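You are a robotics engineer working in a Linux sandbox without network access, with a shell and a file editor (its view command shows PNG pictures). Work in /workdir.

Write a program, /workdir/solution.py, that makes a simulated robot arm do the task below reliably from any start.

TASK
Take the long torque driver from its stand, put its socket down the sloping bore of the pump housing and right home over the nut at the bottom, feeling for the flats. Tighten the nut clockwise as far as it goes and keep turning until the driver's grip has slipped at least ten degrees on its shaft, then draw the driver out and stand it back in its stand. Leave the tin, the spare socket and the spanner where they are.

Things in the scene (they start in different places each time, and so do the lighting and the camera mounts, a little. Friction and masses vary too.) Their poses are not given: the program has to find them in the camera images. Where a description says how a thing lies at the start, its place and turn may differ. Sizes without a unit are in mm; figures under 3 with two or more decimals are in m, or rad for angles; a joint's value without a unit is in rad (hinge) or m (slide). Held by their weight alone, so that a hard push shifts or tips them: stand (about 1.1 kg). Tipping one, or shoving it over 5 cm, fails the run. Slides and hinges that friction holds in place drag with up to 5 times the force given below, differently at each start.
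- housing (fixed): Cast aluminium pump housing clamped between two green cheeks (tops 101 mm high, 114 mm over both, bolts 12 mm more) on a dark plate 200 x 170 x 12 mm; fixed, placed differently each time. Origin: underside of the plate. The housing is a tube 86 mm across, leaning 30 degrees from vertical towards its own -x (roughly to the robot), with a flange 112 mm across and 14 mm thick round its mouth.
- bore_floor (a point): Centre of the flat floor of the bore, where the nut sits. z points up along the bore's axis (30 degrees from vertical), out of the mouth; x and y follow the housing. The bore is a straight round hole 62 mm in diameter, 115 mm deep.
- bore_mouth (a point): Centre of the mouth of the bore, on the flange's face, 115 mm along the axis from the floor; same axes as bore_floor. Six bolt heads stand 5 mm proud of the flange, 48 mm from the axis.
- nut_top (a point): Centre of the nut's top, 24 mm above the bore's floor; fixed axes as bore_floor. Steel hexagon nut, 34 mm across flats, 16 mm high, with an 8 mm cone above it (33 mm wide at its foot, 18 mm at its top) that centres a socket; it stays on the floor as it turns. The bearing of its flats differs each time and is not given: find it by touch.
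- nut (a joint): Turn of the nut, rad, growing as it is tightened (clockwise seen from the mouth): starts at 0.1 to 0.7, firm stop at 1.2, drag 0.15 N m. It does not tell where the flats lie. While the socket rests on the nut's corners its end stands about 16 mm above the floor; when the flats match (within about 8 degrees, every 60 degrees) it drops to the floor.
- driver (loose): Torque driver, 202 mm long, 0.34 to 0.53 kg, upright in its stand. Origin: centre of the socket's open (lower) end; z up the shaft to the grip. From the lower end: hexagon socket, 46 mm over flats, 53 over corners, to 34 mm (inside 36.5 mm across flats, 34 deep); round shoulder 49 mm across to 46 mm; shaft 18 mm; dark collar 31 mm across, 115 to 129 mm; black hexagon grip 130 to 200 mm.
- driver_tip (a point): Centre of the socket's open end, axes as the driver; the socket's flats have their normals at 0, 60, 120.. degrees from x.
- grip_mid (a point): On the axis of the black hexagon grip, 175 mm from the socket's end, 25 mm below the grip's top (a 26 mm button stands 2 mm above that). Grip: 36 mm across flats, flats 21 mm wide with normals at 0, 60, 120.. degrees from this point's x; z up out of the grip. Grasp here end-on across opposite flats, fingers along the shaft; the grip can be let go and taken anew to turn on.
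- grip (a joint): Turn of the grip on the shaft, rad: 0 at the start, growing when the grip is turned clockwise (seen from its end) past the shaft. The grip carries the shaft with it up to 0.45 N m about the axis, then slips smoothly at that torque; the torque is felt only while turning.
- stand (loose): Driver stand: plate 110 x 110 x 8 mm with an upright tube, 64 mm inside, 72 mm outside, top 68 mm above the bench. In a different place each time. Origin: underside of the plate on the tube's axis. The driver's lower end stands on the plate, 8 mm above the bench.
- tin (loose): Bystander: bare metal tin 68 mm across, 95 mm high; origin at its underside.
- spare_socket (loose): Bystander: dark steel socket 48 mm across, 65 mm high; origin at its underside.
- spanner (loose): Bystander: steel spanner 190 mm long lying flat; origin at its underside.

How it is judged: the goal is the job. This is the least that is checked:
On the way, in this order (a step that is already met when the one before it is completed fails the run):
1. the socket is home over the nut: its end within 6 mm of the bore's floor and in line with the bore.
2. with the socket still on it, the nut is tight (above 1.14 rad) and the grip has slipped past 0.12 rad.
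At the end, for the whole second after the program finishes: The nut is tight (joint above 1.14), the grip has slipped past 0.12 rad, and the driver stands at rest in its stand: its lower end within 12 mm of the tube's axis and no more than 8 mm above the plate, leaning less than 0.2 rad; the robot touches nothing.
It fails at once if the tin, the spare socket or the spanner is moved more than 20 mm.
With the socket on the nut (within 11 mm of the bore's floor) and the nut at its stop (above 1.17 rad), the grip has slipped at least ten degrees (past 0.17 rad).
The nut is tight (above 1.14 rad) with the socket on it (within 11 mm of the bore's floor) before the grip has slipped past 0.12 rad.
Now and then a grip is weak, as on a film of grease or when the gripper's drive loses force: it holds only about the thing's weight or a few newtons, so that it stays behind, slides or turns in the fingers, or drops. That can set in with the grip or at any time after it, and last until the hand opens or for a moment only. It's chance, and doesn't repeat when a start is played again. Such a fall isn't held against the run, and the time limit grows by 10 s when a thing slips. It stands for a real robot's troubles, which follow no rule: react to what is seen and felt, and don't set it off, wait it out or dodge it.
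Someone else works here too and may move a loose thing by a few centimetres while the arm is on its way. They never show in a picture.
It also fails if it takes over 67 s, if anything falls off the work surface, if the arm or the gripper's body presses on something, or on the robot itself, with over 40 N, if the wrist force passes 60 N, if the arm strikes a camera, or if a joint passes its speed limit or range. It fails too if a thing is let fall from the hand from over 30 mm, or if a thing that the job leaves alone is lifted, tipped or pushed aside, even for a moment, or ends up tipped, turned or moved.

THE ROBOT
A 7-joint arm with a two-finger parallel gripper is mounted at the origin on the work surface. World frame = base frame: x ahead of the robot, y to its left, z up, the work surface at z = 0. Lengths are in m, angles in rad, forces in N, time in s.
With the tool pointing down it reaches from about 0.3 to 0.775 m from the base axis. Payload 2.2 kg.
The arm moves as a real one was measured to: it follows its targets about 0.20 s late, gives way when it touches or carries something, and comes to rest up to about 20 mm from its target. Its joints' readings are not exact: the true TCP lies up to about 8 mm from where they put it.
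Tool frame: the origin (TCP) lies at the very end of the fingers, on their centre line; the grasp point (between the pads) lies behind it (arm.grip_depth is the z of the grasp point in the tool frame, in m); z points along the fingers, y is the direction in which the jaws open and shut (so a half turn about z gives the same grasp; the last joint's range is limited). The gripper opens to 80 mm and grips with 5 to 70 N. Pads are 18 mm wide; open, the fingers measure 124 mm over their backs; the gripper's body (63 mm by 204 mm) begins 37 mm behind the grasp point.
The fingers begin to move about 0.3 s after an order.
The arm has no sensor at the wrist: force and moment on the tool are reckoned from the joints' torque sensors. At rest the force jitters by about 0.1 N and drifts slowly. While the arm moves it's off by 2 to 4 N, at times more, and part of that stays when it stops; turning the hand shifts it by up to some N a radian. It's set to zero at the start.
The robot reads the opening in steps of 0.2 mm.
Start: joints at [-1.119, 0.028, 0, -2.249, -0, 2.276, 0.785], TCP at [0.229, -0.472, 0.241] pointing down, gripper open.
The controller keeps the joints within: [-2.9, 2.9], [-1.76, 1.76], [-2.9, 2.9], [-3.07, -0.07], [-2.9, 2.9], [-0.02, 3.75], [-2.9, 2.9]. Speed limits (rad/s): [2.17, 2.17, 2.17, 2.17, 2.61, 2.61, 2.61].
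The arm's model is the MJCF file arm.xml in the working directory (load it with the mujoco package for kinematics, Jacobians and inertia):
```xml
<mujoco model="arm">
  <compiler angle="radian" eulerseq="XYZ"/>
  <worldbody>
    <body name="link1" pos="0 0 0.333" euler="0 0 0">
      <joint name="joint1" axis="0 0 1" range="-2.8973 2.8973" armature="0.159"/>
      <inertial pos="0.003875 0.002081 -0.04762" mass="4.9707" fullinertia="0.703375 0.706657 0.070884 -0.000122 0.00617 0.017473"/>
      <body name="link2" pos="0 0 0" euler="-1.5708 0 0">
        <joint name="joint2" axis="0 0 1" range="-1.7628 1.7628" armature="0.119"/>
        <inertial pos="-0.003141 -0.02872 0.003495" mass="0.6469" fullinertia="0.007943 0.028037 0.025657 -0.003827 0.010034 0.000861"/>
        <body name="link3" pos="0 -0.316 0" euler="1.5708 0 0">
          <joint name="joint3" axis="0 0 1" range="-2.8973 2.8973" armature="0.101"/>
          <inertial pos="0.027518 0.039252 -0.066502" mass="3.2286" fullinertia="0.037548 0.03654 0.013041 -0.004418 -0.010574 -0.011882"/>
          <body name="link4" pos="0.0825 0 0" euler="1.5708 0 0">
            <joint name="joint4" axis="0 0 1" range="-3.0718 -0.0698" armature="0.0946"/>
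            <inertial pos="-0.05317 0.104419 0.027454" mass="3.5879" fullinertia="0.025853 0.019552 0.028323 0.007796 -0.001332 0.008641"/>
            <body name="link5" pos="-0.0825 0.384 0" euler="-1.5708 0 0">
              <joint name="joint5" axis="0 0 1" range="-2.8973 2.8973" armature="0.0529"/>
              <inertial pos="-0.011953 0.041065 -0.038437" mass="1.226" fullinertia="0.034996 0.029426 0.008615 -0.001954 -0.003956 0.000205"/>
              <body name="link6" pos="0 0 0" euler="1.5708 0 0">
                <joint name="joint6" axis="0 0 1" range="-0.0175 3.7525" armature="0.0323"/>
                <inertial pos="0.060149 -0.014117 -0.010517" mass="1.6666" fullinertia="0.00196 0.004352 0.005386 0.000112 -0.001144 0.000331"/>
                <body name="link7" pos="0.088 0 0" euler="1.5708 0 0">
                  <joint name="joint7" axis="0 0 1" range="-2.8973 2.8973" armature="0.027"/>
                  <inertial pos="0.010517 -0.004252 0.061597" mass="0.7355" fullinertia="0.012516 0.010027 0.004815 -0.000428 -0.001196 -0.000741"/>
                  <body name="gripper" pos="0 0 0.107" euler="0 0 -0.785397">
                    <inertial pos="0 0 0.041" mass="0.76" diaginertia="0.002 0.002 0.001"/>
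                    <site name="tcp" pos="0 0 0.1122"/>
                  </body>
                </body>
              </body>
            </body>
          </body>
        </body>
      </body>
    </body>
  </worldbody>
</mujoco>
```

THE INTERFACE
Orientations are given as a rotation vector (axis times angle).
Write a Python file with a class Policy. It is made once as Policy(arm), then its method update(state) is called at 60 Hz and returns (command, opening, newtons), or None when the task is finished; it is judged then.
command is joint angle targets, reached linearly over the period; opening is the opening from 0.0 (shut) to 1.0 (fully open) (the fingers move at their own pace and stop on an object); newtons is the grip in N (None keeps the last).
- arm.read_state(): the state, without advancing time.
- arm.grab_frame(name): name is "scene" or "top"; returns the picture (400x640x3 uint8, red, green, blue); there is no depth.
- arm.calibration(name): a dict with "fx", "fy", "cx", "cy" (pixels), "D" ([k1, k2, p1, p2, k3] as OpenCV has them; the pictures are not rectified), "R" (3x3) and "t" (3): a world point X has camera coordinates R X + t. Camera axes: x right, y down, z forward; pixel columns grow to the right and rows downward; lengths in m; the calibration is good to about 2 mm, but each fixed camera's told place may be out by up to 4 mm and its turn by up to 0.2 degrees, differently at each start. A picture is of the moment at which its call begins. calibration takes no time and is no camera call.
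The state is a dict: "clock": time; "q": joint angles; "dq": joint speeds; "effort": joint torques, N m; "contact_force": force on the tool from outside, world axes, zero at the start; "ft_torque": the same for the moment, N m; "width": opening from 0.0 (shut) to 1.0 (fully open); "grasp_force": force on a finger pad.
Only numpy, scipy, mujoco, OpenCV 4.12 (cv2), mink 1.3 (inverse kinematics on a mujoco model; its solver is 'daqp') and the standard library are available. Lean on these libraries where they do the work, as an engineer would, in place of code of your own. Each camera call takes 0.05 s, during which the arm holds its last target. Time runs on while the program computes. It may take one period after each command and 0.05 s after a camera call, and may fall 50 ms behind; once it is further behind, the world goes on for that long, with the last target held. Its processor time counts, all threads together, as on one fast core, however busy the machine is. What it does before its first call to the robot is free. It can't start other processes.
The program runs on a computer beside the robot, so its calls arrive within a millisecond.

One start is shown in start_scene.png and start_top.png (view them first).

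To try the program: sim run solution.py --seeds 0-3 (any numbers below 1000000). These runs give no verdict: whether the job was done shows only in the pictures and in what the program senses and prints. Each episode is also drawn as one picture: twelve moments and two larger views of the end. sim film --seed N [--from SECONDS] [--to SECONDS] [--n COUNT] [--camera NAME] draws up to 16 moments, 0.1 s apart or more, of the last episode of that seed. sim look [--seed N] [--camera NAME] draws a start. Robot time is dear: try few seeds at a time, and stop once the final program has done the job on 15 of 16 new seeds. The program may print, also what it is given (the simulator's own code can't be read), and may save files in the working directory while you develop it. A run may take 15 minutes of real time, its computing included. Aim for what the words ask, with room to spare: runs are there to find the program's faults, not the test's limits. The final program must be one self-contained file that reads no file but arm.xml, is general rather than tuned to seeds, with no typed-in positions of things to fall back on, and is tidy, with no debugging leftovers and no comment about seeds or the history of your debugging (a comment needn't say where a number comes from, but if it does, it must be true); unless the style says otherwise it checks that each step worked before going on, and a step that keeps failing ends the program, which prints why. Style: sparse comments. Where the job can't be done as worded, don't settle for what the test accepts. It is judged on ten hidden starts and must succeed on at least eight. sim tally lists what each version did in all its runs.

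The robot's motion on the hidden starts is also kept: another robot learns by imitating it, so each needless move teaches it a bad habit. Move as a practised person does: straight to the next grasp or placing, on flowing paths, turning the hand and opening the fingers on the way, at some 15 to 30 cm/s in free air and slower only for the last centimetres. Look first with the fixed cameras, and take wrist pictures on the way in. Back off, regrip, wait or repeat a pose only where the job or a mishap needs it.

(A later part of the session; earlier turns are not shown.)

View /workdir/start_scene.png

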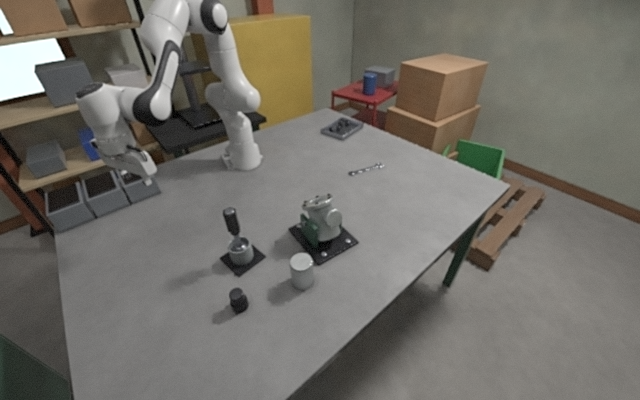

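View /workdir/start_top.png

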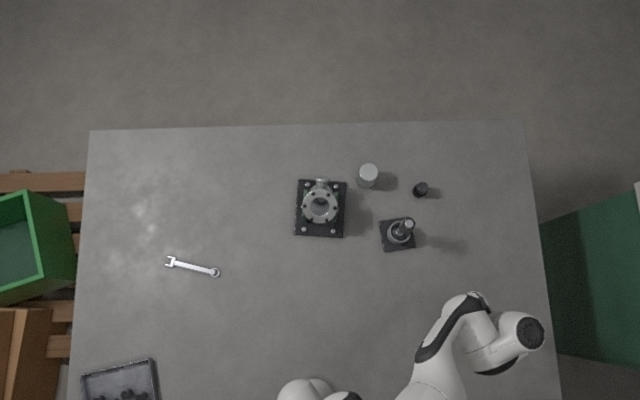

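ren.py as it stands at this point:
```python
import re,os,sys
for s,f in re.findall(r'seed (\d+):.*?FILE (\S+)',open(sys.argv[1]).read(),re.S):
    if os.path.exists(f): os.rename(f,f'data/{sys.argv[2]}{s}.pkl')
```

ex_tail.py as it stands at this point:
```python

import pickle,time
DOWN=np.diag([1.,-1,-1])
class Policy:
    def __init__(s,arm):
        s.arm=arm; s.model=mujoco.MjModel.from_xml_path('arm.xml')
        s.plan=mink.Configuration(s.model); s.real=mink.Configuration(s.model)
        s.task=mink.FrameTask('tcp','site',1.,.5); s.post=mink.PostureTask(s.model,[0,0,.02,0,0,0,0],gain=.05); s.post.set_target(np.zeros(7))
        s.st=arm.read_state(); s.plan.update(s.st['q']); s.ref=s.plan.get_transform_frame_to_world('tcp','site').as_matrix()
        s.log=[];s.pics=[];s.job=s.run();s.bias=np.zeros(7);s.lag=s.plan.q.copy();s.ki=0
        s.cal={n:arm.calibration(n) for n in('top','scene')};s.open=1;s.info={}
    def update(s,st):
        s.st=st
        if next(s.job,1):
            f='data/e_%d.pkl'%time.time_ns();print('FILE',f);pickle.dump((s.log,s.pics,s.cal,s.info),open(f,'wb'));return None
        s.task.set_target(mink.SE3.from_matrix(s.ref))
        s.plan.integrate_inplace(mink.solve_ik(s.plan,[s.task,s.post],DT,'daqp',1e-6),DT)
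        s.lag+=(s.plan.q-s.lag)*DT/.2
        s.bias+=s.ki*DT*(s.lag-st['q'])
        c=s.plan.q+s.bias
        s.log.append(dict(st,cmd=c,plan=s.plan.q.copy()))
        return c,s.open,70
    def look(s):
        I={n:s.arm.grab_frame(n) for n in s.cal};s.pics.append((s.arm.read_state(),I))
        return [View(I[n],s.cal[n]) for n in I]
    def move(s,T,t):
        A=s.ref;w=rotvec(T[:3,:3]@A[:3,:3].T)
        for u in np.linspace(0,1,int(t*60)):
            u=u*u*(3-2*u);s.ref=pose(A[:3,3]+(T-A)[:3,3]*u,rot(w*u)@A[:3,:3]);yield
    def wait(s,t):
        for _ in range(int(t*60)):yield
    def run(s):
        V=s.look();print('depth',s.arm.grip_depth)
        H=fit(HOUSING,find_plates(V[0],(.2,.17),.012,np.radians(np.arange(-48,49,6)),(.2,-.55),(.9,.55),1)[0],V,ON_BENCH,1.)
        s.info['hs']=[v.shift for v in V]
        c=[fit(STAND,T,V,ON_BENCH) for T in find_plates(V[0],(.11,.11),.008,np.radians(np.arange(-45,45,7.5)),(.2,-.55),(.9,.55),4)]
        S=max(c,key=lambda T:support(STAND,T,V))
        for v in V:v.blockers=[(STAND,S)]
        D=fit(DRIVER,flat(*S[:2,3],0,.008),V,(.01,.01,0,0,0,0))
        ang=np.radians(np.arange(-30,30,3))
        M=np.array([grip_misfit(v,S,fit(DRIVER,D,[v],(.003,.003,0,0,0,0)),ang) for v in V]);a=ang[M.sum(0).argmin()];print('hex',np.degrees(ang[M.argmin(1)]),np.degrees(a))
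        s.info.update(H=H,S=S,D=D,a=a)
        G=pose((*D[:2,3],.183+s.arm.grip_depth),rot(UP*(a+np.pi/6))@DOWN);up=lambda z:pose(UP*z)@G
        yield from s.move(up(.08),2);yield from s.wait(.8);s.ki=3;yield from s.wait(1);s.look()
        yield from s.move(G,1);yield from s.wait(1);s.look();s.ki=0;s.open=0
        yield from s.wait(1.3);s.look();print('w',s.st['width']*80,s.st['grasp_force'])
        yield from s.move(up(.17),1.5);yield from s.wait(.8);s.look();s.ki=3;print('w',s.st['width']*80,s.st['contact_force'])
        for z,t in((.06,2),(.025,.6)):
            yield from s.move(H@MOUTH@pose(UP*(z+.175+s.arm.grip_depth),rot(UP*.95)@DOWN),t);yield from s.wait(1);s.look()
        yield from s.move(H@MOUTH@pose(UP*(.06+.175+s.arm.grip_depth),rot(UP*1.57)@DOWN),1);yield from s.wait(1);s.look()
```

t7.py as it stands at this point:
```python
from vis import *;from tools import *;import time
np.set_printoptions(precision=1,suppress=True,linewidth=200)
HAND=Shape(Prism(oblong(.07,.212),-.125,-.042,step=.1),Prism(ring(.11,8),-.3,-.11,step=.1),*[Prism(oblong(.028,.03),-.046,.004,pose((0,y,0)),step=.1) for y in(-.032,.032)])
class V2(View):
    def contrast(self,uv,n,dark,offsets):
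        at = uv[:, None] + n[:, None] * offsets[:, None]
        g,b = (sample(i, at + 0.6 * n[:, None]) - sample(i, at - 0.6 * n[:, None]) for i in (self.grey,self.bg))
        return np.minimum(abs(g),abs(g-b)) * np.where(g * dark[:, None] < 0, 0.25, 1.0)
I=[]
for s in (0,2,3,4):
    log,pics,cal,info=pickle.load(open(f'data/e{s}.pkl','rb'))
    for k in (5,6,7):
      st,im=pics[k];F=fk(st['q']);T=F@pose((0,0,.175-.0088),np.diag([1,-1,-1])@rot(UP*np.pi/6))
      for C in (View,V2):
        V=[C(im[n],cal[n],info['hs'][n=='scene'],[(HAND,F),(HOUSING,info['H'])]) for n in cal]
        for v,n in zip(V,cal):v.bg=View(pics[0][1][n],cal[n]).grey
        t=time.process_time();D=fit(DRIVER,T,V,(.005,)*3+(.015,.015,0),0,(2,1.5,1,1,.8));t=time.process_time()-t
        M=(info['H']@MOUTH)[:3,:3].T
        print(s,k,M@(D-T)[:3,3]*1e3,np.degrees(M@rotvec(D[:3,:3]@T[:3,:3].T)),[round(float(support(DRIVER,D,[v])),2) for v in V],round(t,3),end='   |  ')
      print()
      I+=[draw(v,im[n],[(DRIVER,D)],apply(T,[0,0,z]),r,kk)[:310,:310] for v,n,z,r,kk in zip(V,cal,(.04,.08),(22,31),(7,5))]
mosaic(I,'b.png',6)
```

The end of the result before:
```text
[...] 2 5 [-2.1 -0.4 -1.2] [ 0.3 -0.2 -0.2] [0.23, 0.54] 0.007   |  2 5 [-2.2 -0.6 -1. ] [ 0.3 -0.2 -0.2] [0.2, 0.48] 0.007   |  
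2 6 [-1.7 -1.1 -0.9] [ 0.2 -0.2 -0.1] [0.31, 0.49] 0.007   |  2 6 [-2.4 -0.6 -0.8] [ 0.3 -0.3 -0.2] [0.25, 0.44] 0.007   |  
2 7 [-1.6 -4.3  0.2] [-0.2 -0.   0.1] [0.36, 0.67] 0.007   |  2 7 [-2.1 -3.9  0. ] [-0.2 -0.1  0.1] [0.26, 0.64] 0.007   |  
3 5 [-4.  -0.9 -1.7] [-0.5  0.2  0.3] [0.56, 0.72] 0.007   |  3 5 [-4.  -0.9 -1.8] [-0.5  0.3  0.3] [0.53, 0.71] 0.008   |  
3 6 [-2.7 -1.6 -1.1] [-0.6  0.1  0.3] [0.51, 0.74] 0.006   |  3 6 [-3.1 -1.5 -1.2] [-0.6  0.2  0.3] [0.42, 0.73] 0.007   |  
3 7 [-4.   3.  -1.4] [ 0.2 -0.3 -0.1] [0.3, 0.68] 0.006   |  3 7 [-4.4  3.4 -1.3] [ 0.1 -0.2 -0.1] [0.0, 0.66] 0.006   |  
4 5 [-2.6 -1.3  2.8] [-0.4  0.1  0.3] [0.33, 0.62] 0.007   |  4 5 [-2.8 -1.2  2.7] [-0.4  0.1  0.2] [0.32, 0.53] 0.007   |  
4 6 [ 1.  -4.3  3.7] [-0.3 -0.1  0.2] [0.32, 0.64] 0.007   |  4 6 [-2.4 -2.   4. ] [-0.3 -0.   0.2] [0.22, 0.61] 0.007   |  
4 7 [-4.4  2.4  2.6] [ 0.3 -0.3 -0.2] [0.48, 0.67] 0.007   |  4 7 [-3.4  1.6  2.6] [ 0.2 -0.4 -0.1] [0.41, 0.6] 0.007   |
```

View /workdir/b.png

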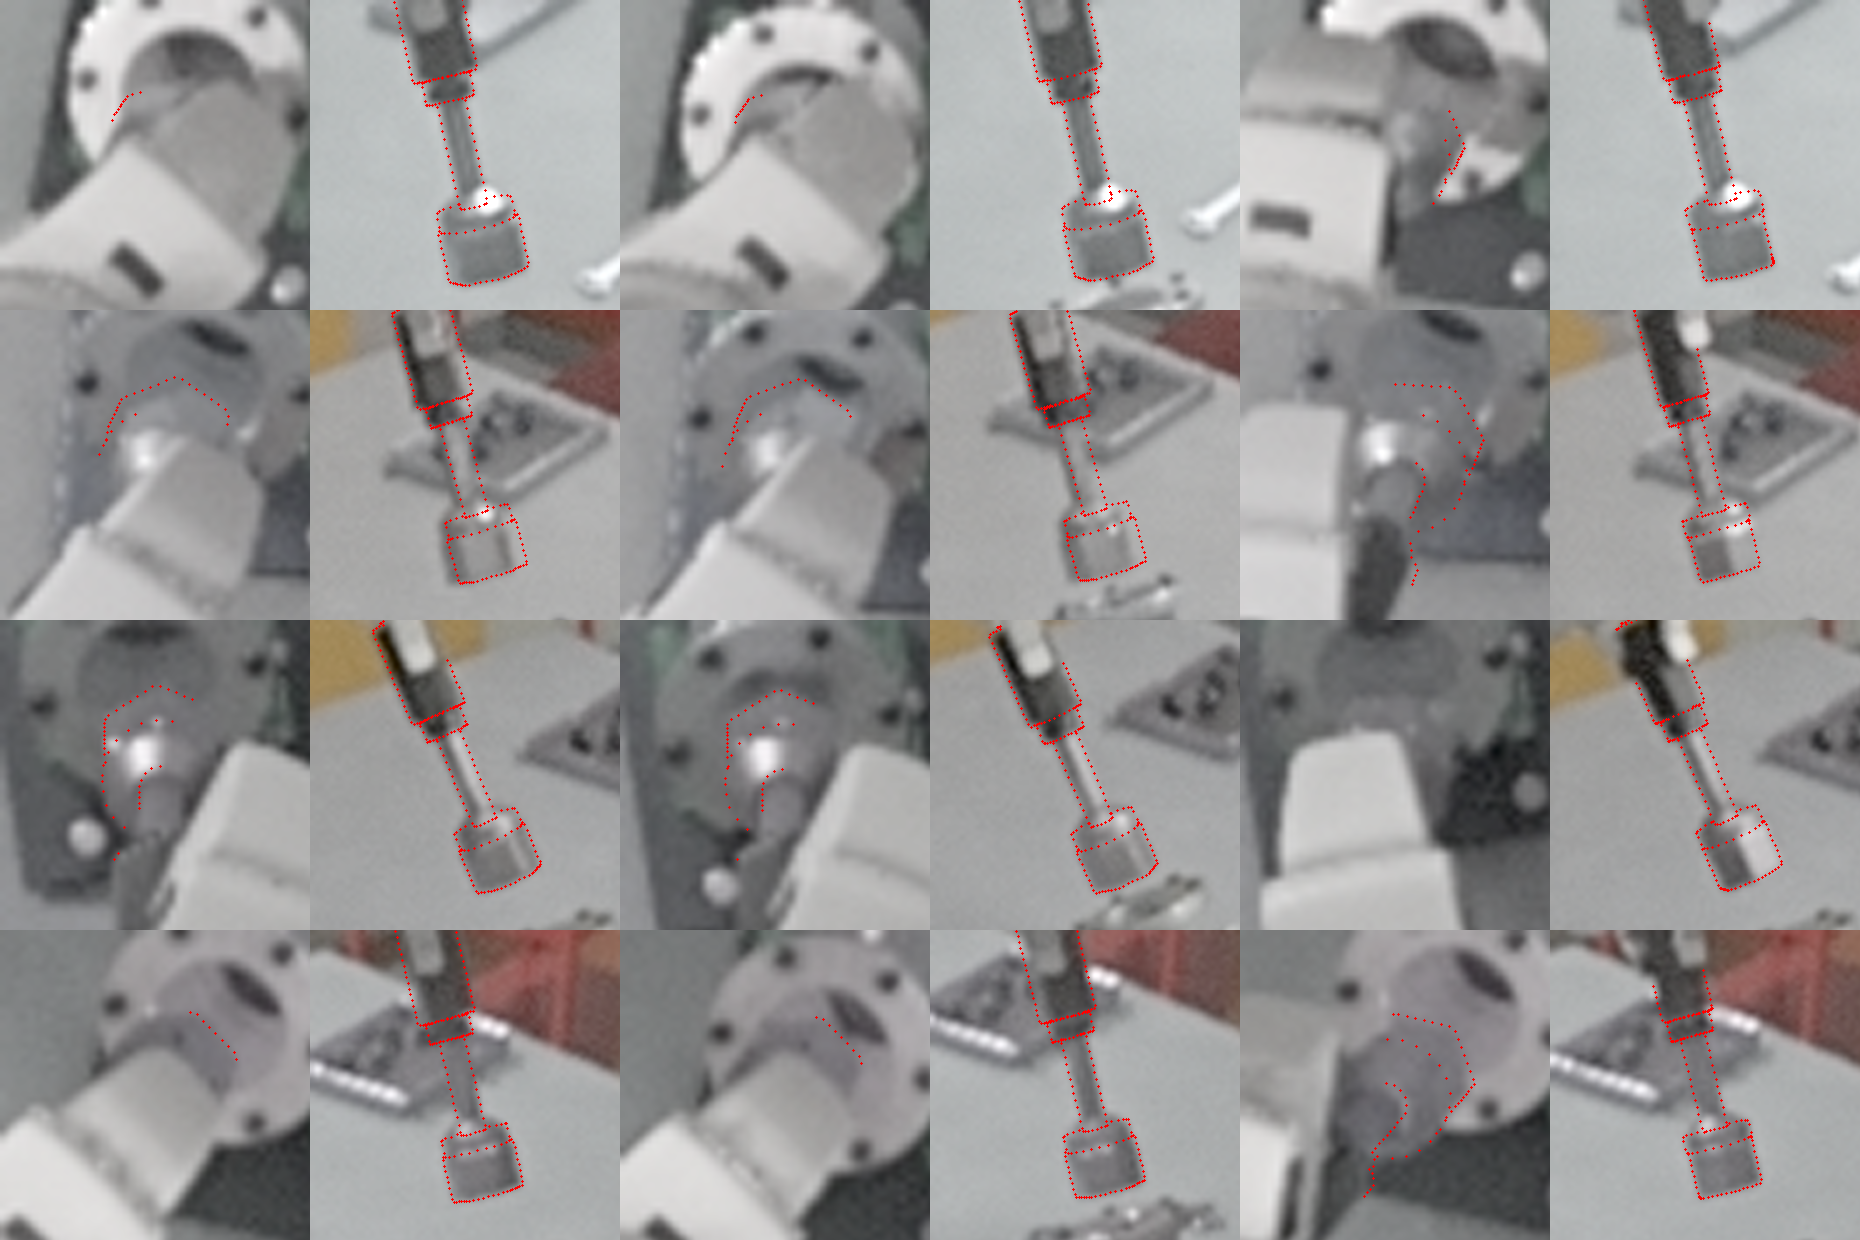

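```bash
cd /workdir; python - <<'E'
s=open('ex_tail.py').read()
s=s[:s.index('        for z,t in((.06')]+'''
        rng=np.random.default_rng(1)
        B=H@MOUTH@pose((0,-.12,.08+.166),rot(UP*.1)@DOWN)
        yield from s.move(B,1.5);s.ki=0;b=s.bias.copy()
        f=np.array([.31,.23,.43,.37,.27,.19,.13]);A=np.array([.05,.05,.05,.07,.07,.07,.1])
        for i in range(60*12):
            s.bias=b+A*np.sin(2*np.pi*f*i/60)*[1,-1,-1,1,1,-1,1]
            if i%10==0:s.look()
            yield
'''
s=s.replace("I={n:s.arm.grab_frame(n) for n in s.cal};s.pics.append((s.arm.read_state(),I))","I={};S={}\n        for n in s.cal:S[n]=s.arm.read_state();I[n]=s.arm.grab_frame(n)\n        s.pics.append((S,I))")
open('explore.py','w').write(open('vis.py').read()+s)
E
sim run explore.py --seeds 5,9 > e.log; cat e.log; python ren.py e.log e
cat > t8.py <<'E'
exec(open('t7.py').read().split('I=[]')[0])
PL=[];I=[];OUT={}
for s in (5,9):
    log,pics,cal,info=pickle.load(open(f'data/e{s}.pkl','rb'));O=[]
    for k in range(5,len(pics)):
      st,im=pics[k]
      for n in cal:
        F=fk(st[n]['q']);T=F@pose((0,0,.175-.0088),np.diag([1,-1,-1])@rot(UP*np.pi/6))
        v=V2(im[n],cal[n],info['hs'][n=='scene'],[(HAND,F),(HOUSING,info['H'])]);v.bg=View(pics[0][1][n],cal[n]).grey
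        D=fit(DRIVER,T,[v],(.005,)*3+(.015,.015,0),0,(2,1.5,1,1,.8,.8))
        r=unit(T[:3,3]-v.eye);a=unit(np.cross(r,T[:3,2]));b=np.cross(a,r);c=[0,0,.04]
        d=apply(D,c)-apply(T,c)
        O.append((n,st[n],apply(T,c),a,b,d@a,d@b,rotvec(D[:3,:3]@T[:3,:3].T)@r))
        if k%12==6:I.append(draw(v,im[n],[(DRIVER,D)],apply(T,[0,0,.08]),31,5))
    OUT[s]=O,log
    for n in cal:
        o=[x for x in O if x[0]==n];t=np.array([x[1]['clock'] for x in o])
        PL.append(plot(t,[[x[5]*1e3,x[6]*1e3,x[7]*300] for x in o],n))
    PL+=[plot(t,[x[1]['q']-o[0][1]['q'] for x in o],'q')]*2
pickle.dump(OUT,open('data/bl.pkl','wb'));mosaic(PL,'a.png',2);mosaic(I,'b.png',6)
E
python t8.py
```

View /workdir/a.png

View /workdir/b.png

```text
seed 5: stopped at 30.72 s: the program stopped with an error, or used up its computing time (30.72 s, 0.12 s of it while the program computed)
  peaks (forces smoothed over 0.04 s; joint_speed as a share of its limit): {'wrist_N': 6.56, 'joint_speed': 0.48}
  printed:
    Traceback (most recent call last):
      File "/workdir/explore.py", line 316, in update
        f='data/e_%d.pkl'%time.time_ns();print('FILE',f);pickle.dump((s.log,s.pics,s.cal,s.info),open(f,'wb'));return None
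                                                         ~~~~~~~~~~~^^^^^^^^^^^^^^^^^^^^^^^^^^^^^^^^^^^^^^^^^^
    OSError: [Errno 27] File too large
    depth -0.0088
    hex [18. 18.] 18.0
    w 35.52993788819875 69.47302653625229
    w 35.52993788819875 [ 0.23812001 -4.28900415 -3.95887944]
    FILE data/e_1799218198123007289.pkl
seed 9: stopped at 30.72 s: the program stopped with an error, or used up its computing time (30.72 s, 0.12 s of it while the program computed)
  peaks (forces smoothed over 0.04 s; joint_speed as a share of its limit): {'wrist_N': 5.67, 'joint_speed': 0.3}
  printed:
    Traceback (most recent call last):
      File "/workdir/explore.py", line 316, in update
        f='data/e_%d.pkl'%time.time_ns();print('FILE',f);pickle.dump((s.log,s.pics,s.cal,s.info),open(f,'wb'));return None
                                                         ~~~~~~~~~~~^^^^^^^^^^^^^^^^^^^^^^^^^^^^^^^^^^^^^^^^^^
    OSError: [Errno 27] File too large
    depth -0.0088
    hex [6. 0.] 0.0
    w 35.69291925465839 68.9097567602019
    w 35.69291925465839 [-1.75144311  2.30430759 -5.50374017]
    FILE data/e_1799218232354469129.pkl
seed 5 drawn, picture: /workdir/pics/film_18_5.png
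seed 9 drawn, picture: /workdir/pics/film_18_9.png
2 run
Traceback (most recent call last):
  File "/workdir/t8.py", line 4, in <module>
    log,pics,cal,info=pickle.load(open(f'data/e{s}.pkl','rb'));O=[]
                      ~~~~~~~~~~~^^^^^^^^^^^^^^^^^^^^^^^^^^^^^
_pickle.UnpicklingError: pickle data was truncated
```

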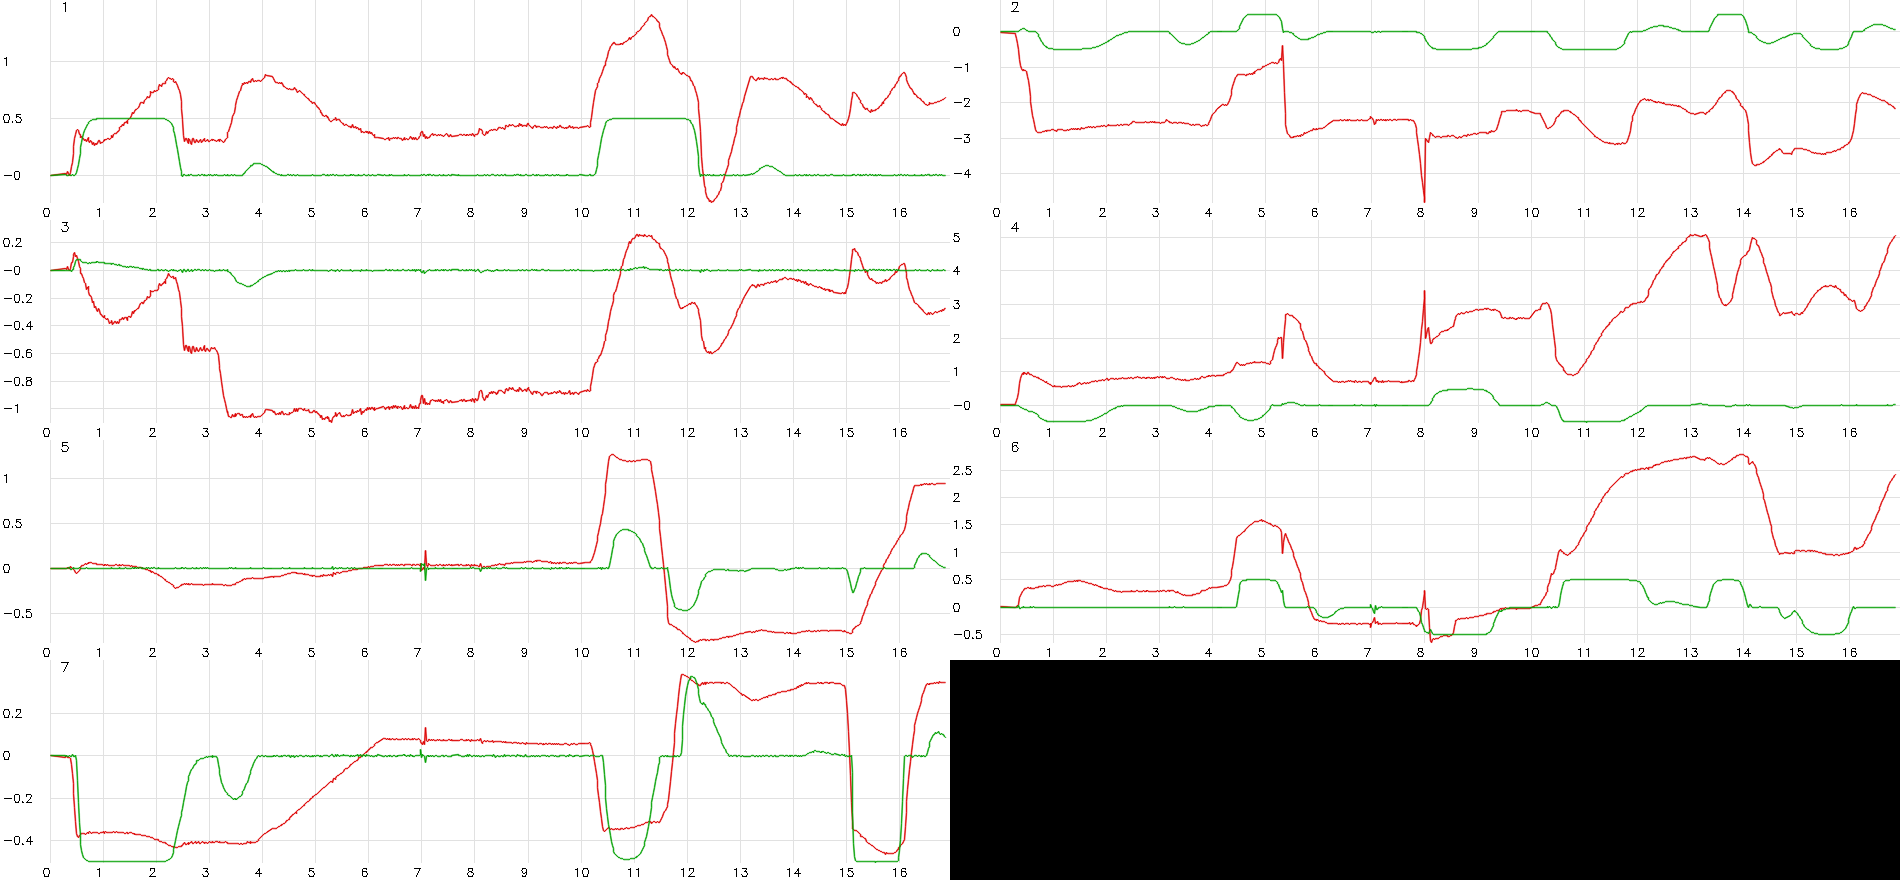

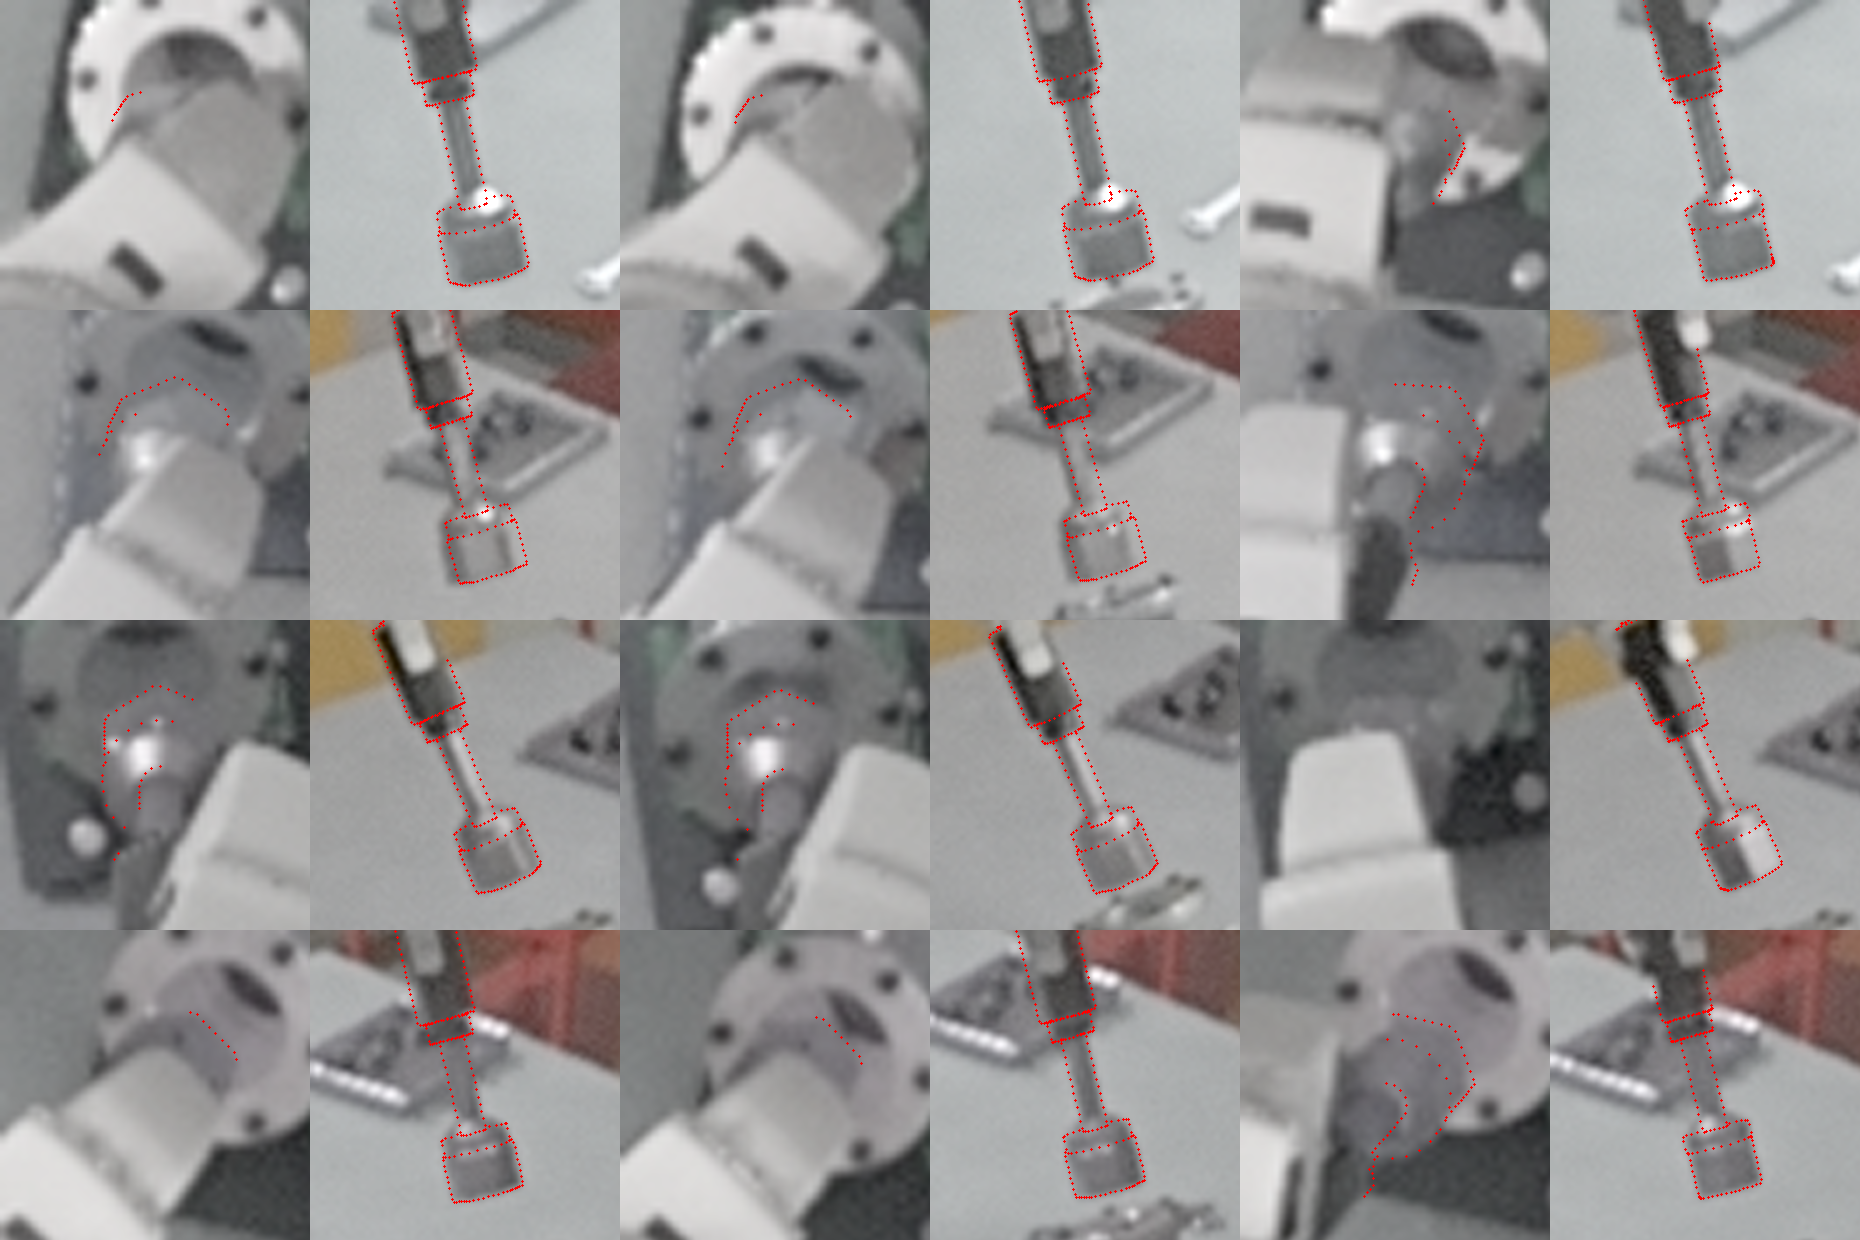

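```bash
cd /workdir; rm data/e5.pkl data/e9.pkl; sed -i "s/s.pics.append((S,I))/s.pics.append((S,{n:cv2.imencode('.jpg',I[n],[1,98])[1] for n in I}))/" explore.py; sim run explore.py --seeds 5,9 > e.log; grep seed e.log; python ren.py e.log e
sed -i "s/;O=\[\]/;O=[];pics=[(a,{n:cv2.imdecode(b[n],1) for n in b}) for a,b in pics]/" t8.py; rm a.png b.png; python t8.py
```

View /workdir/a.png

View /workdir/b.png

```text
seed 5: ran (32.02 s, 0.12 s of it while the program computed)
seed 9: ran (32.02 s, 0.12 s of it while the program computed)
seed 5 drawn, picture: /workdir/pics/film_20_5.png
seed 9 drawn, picture: /workdir/pics/film_20_9.png
```

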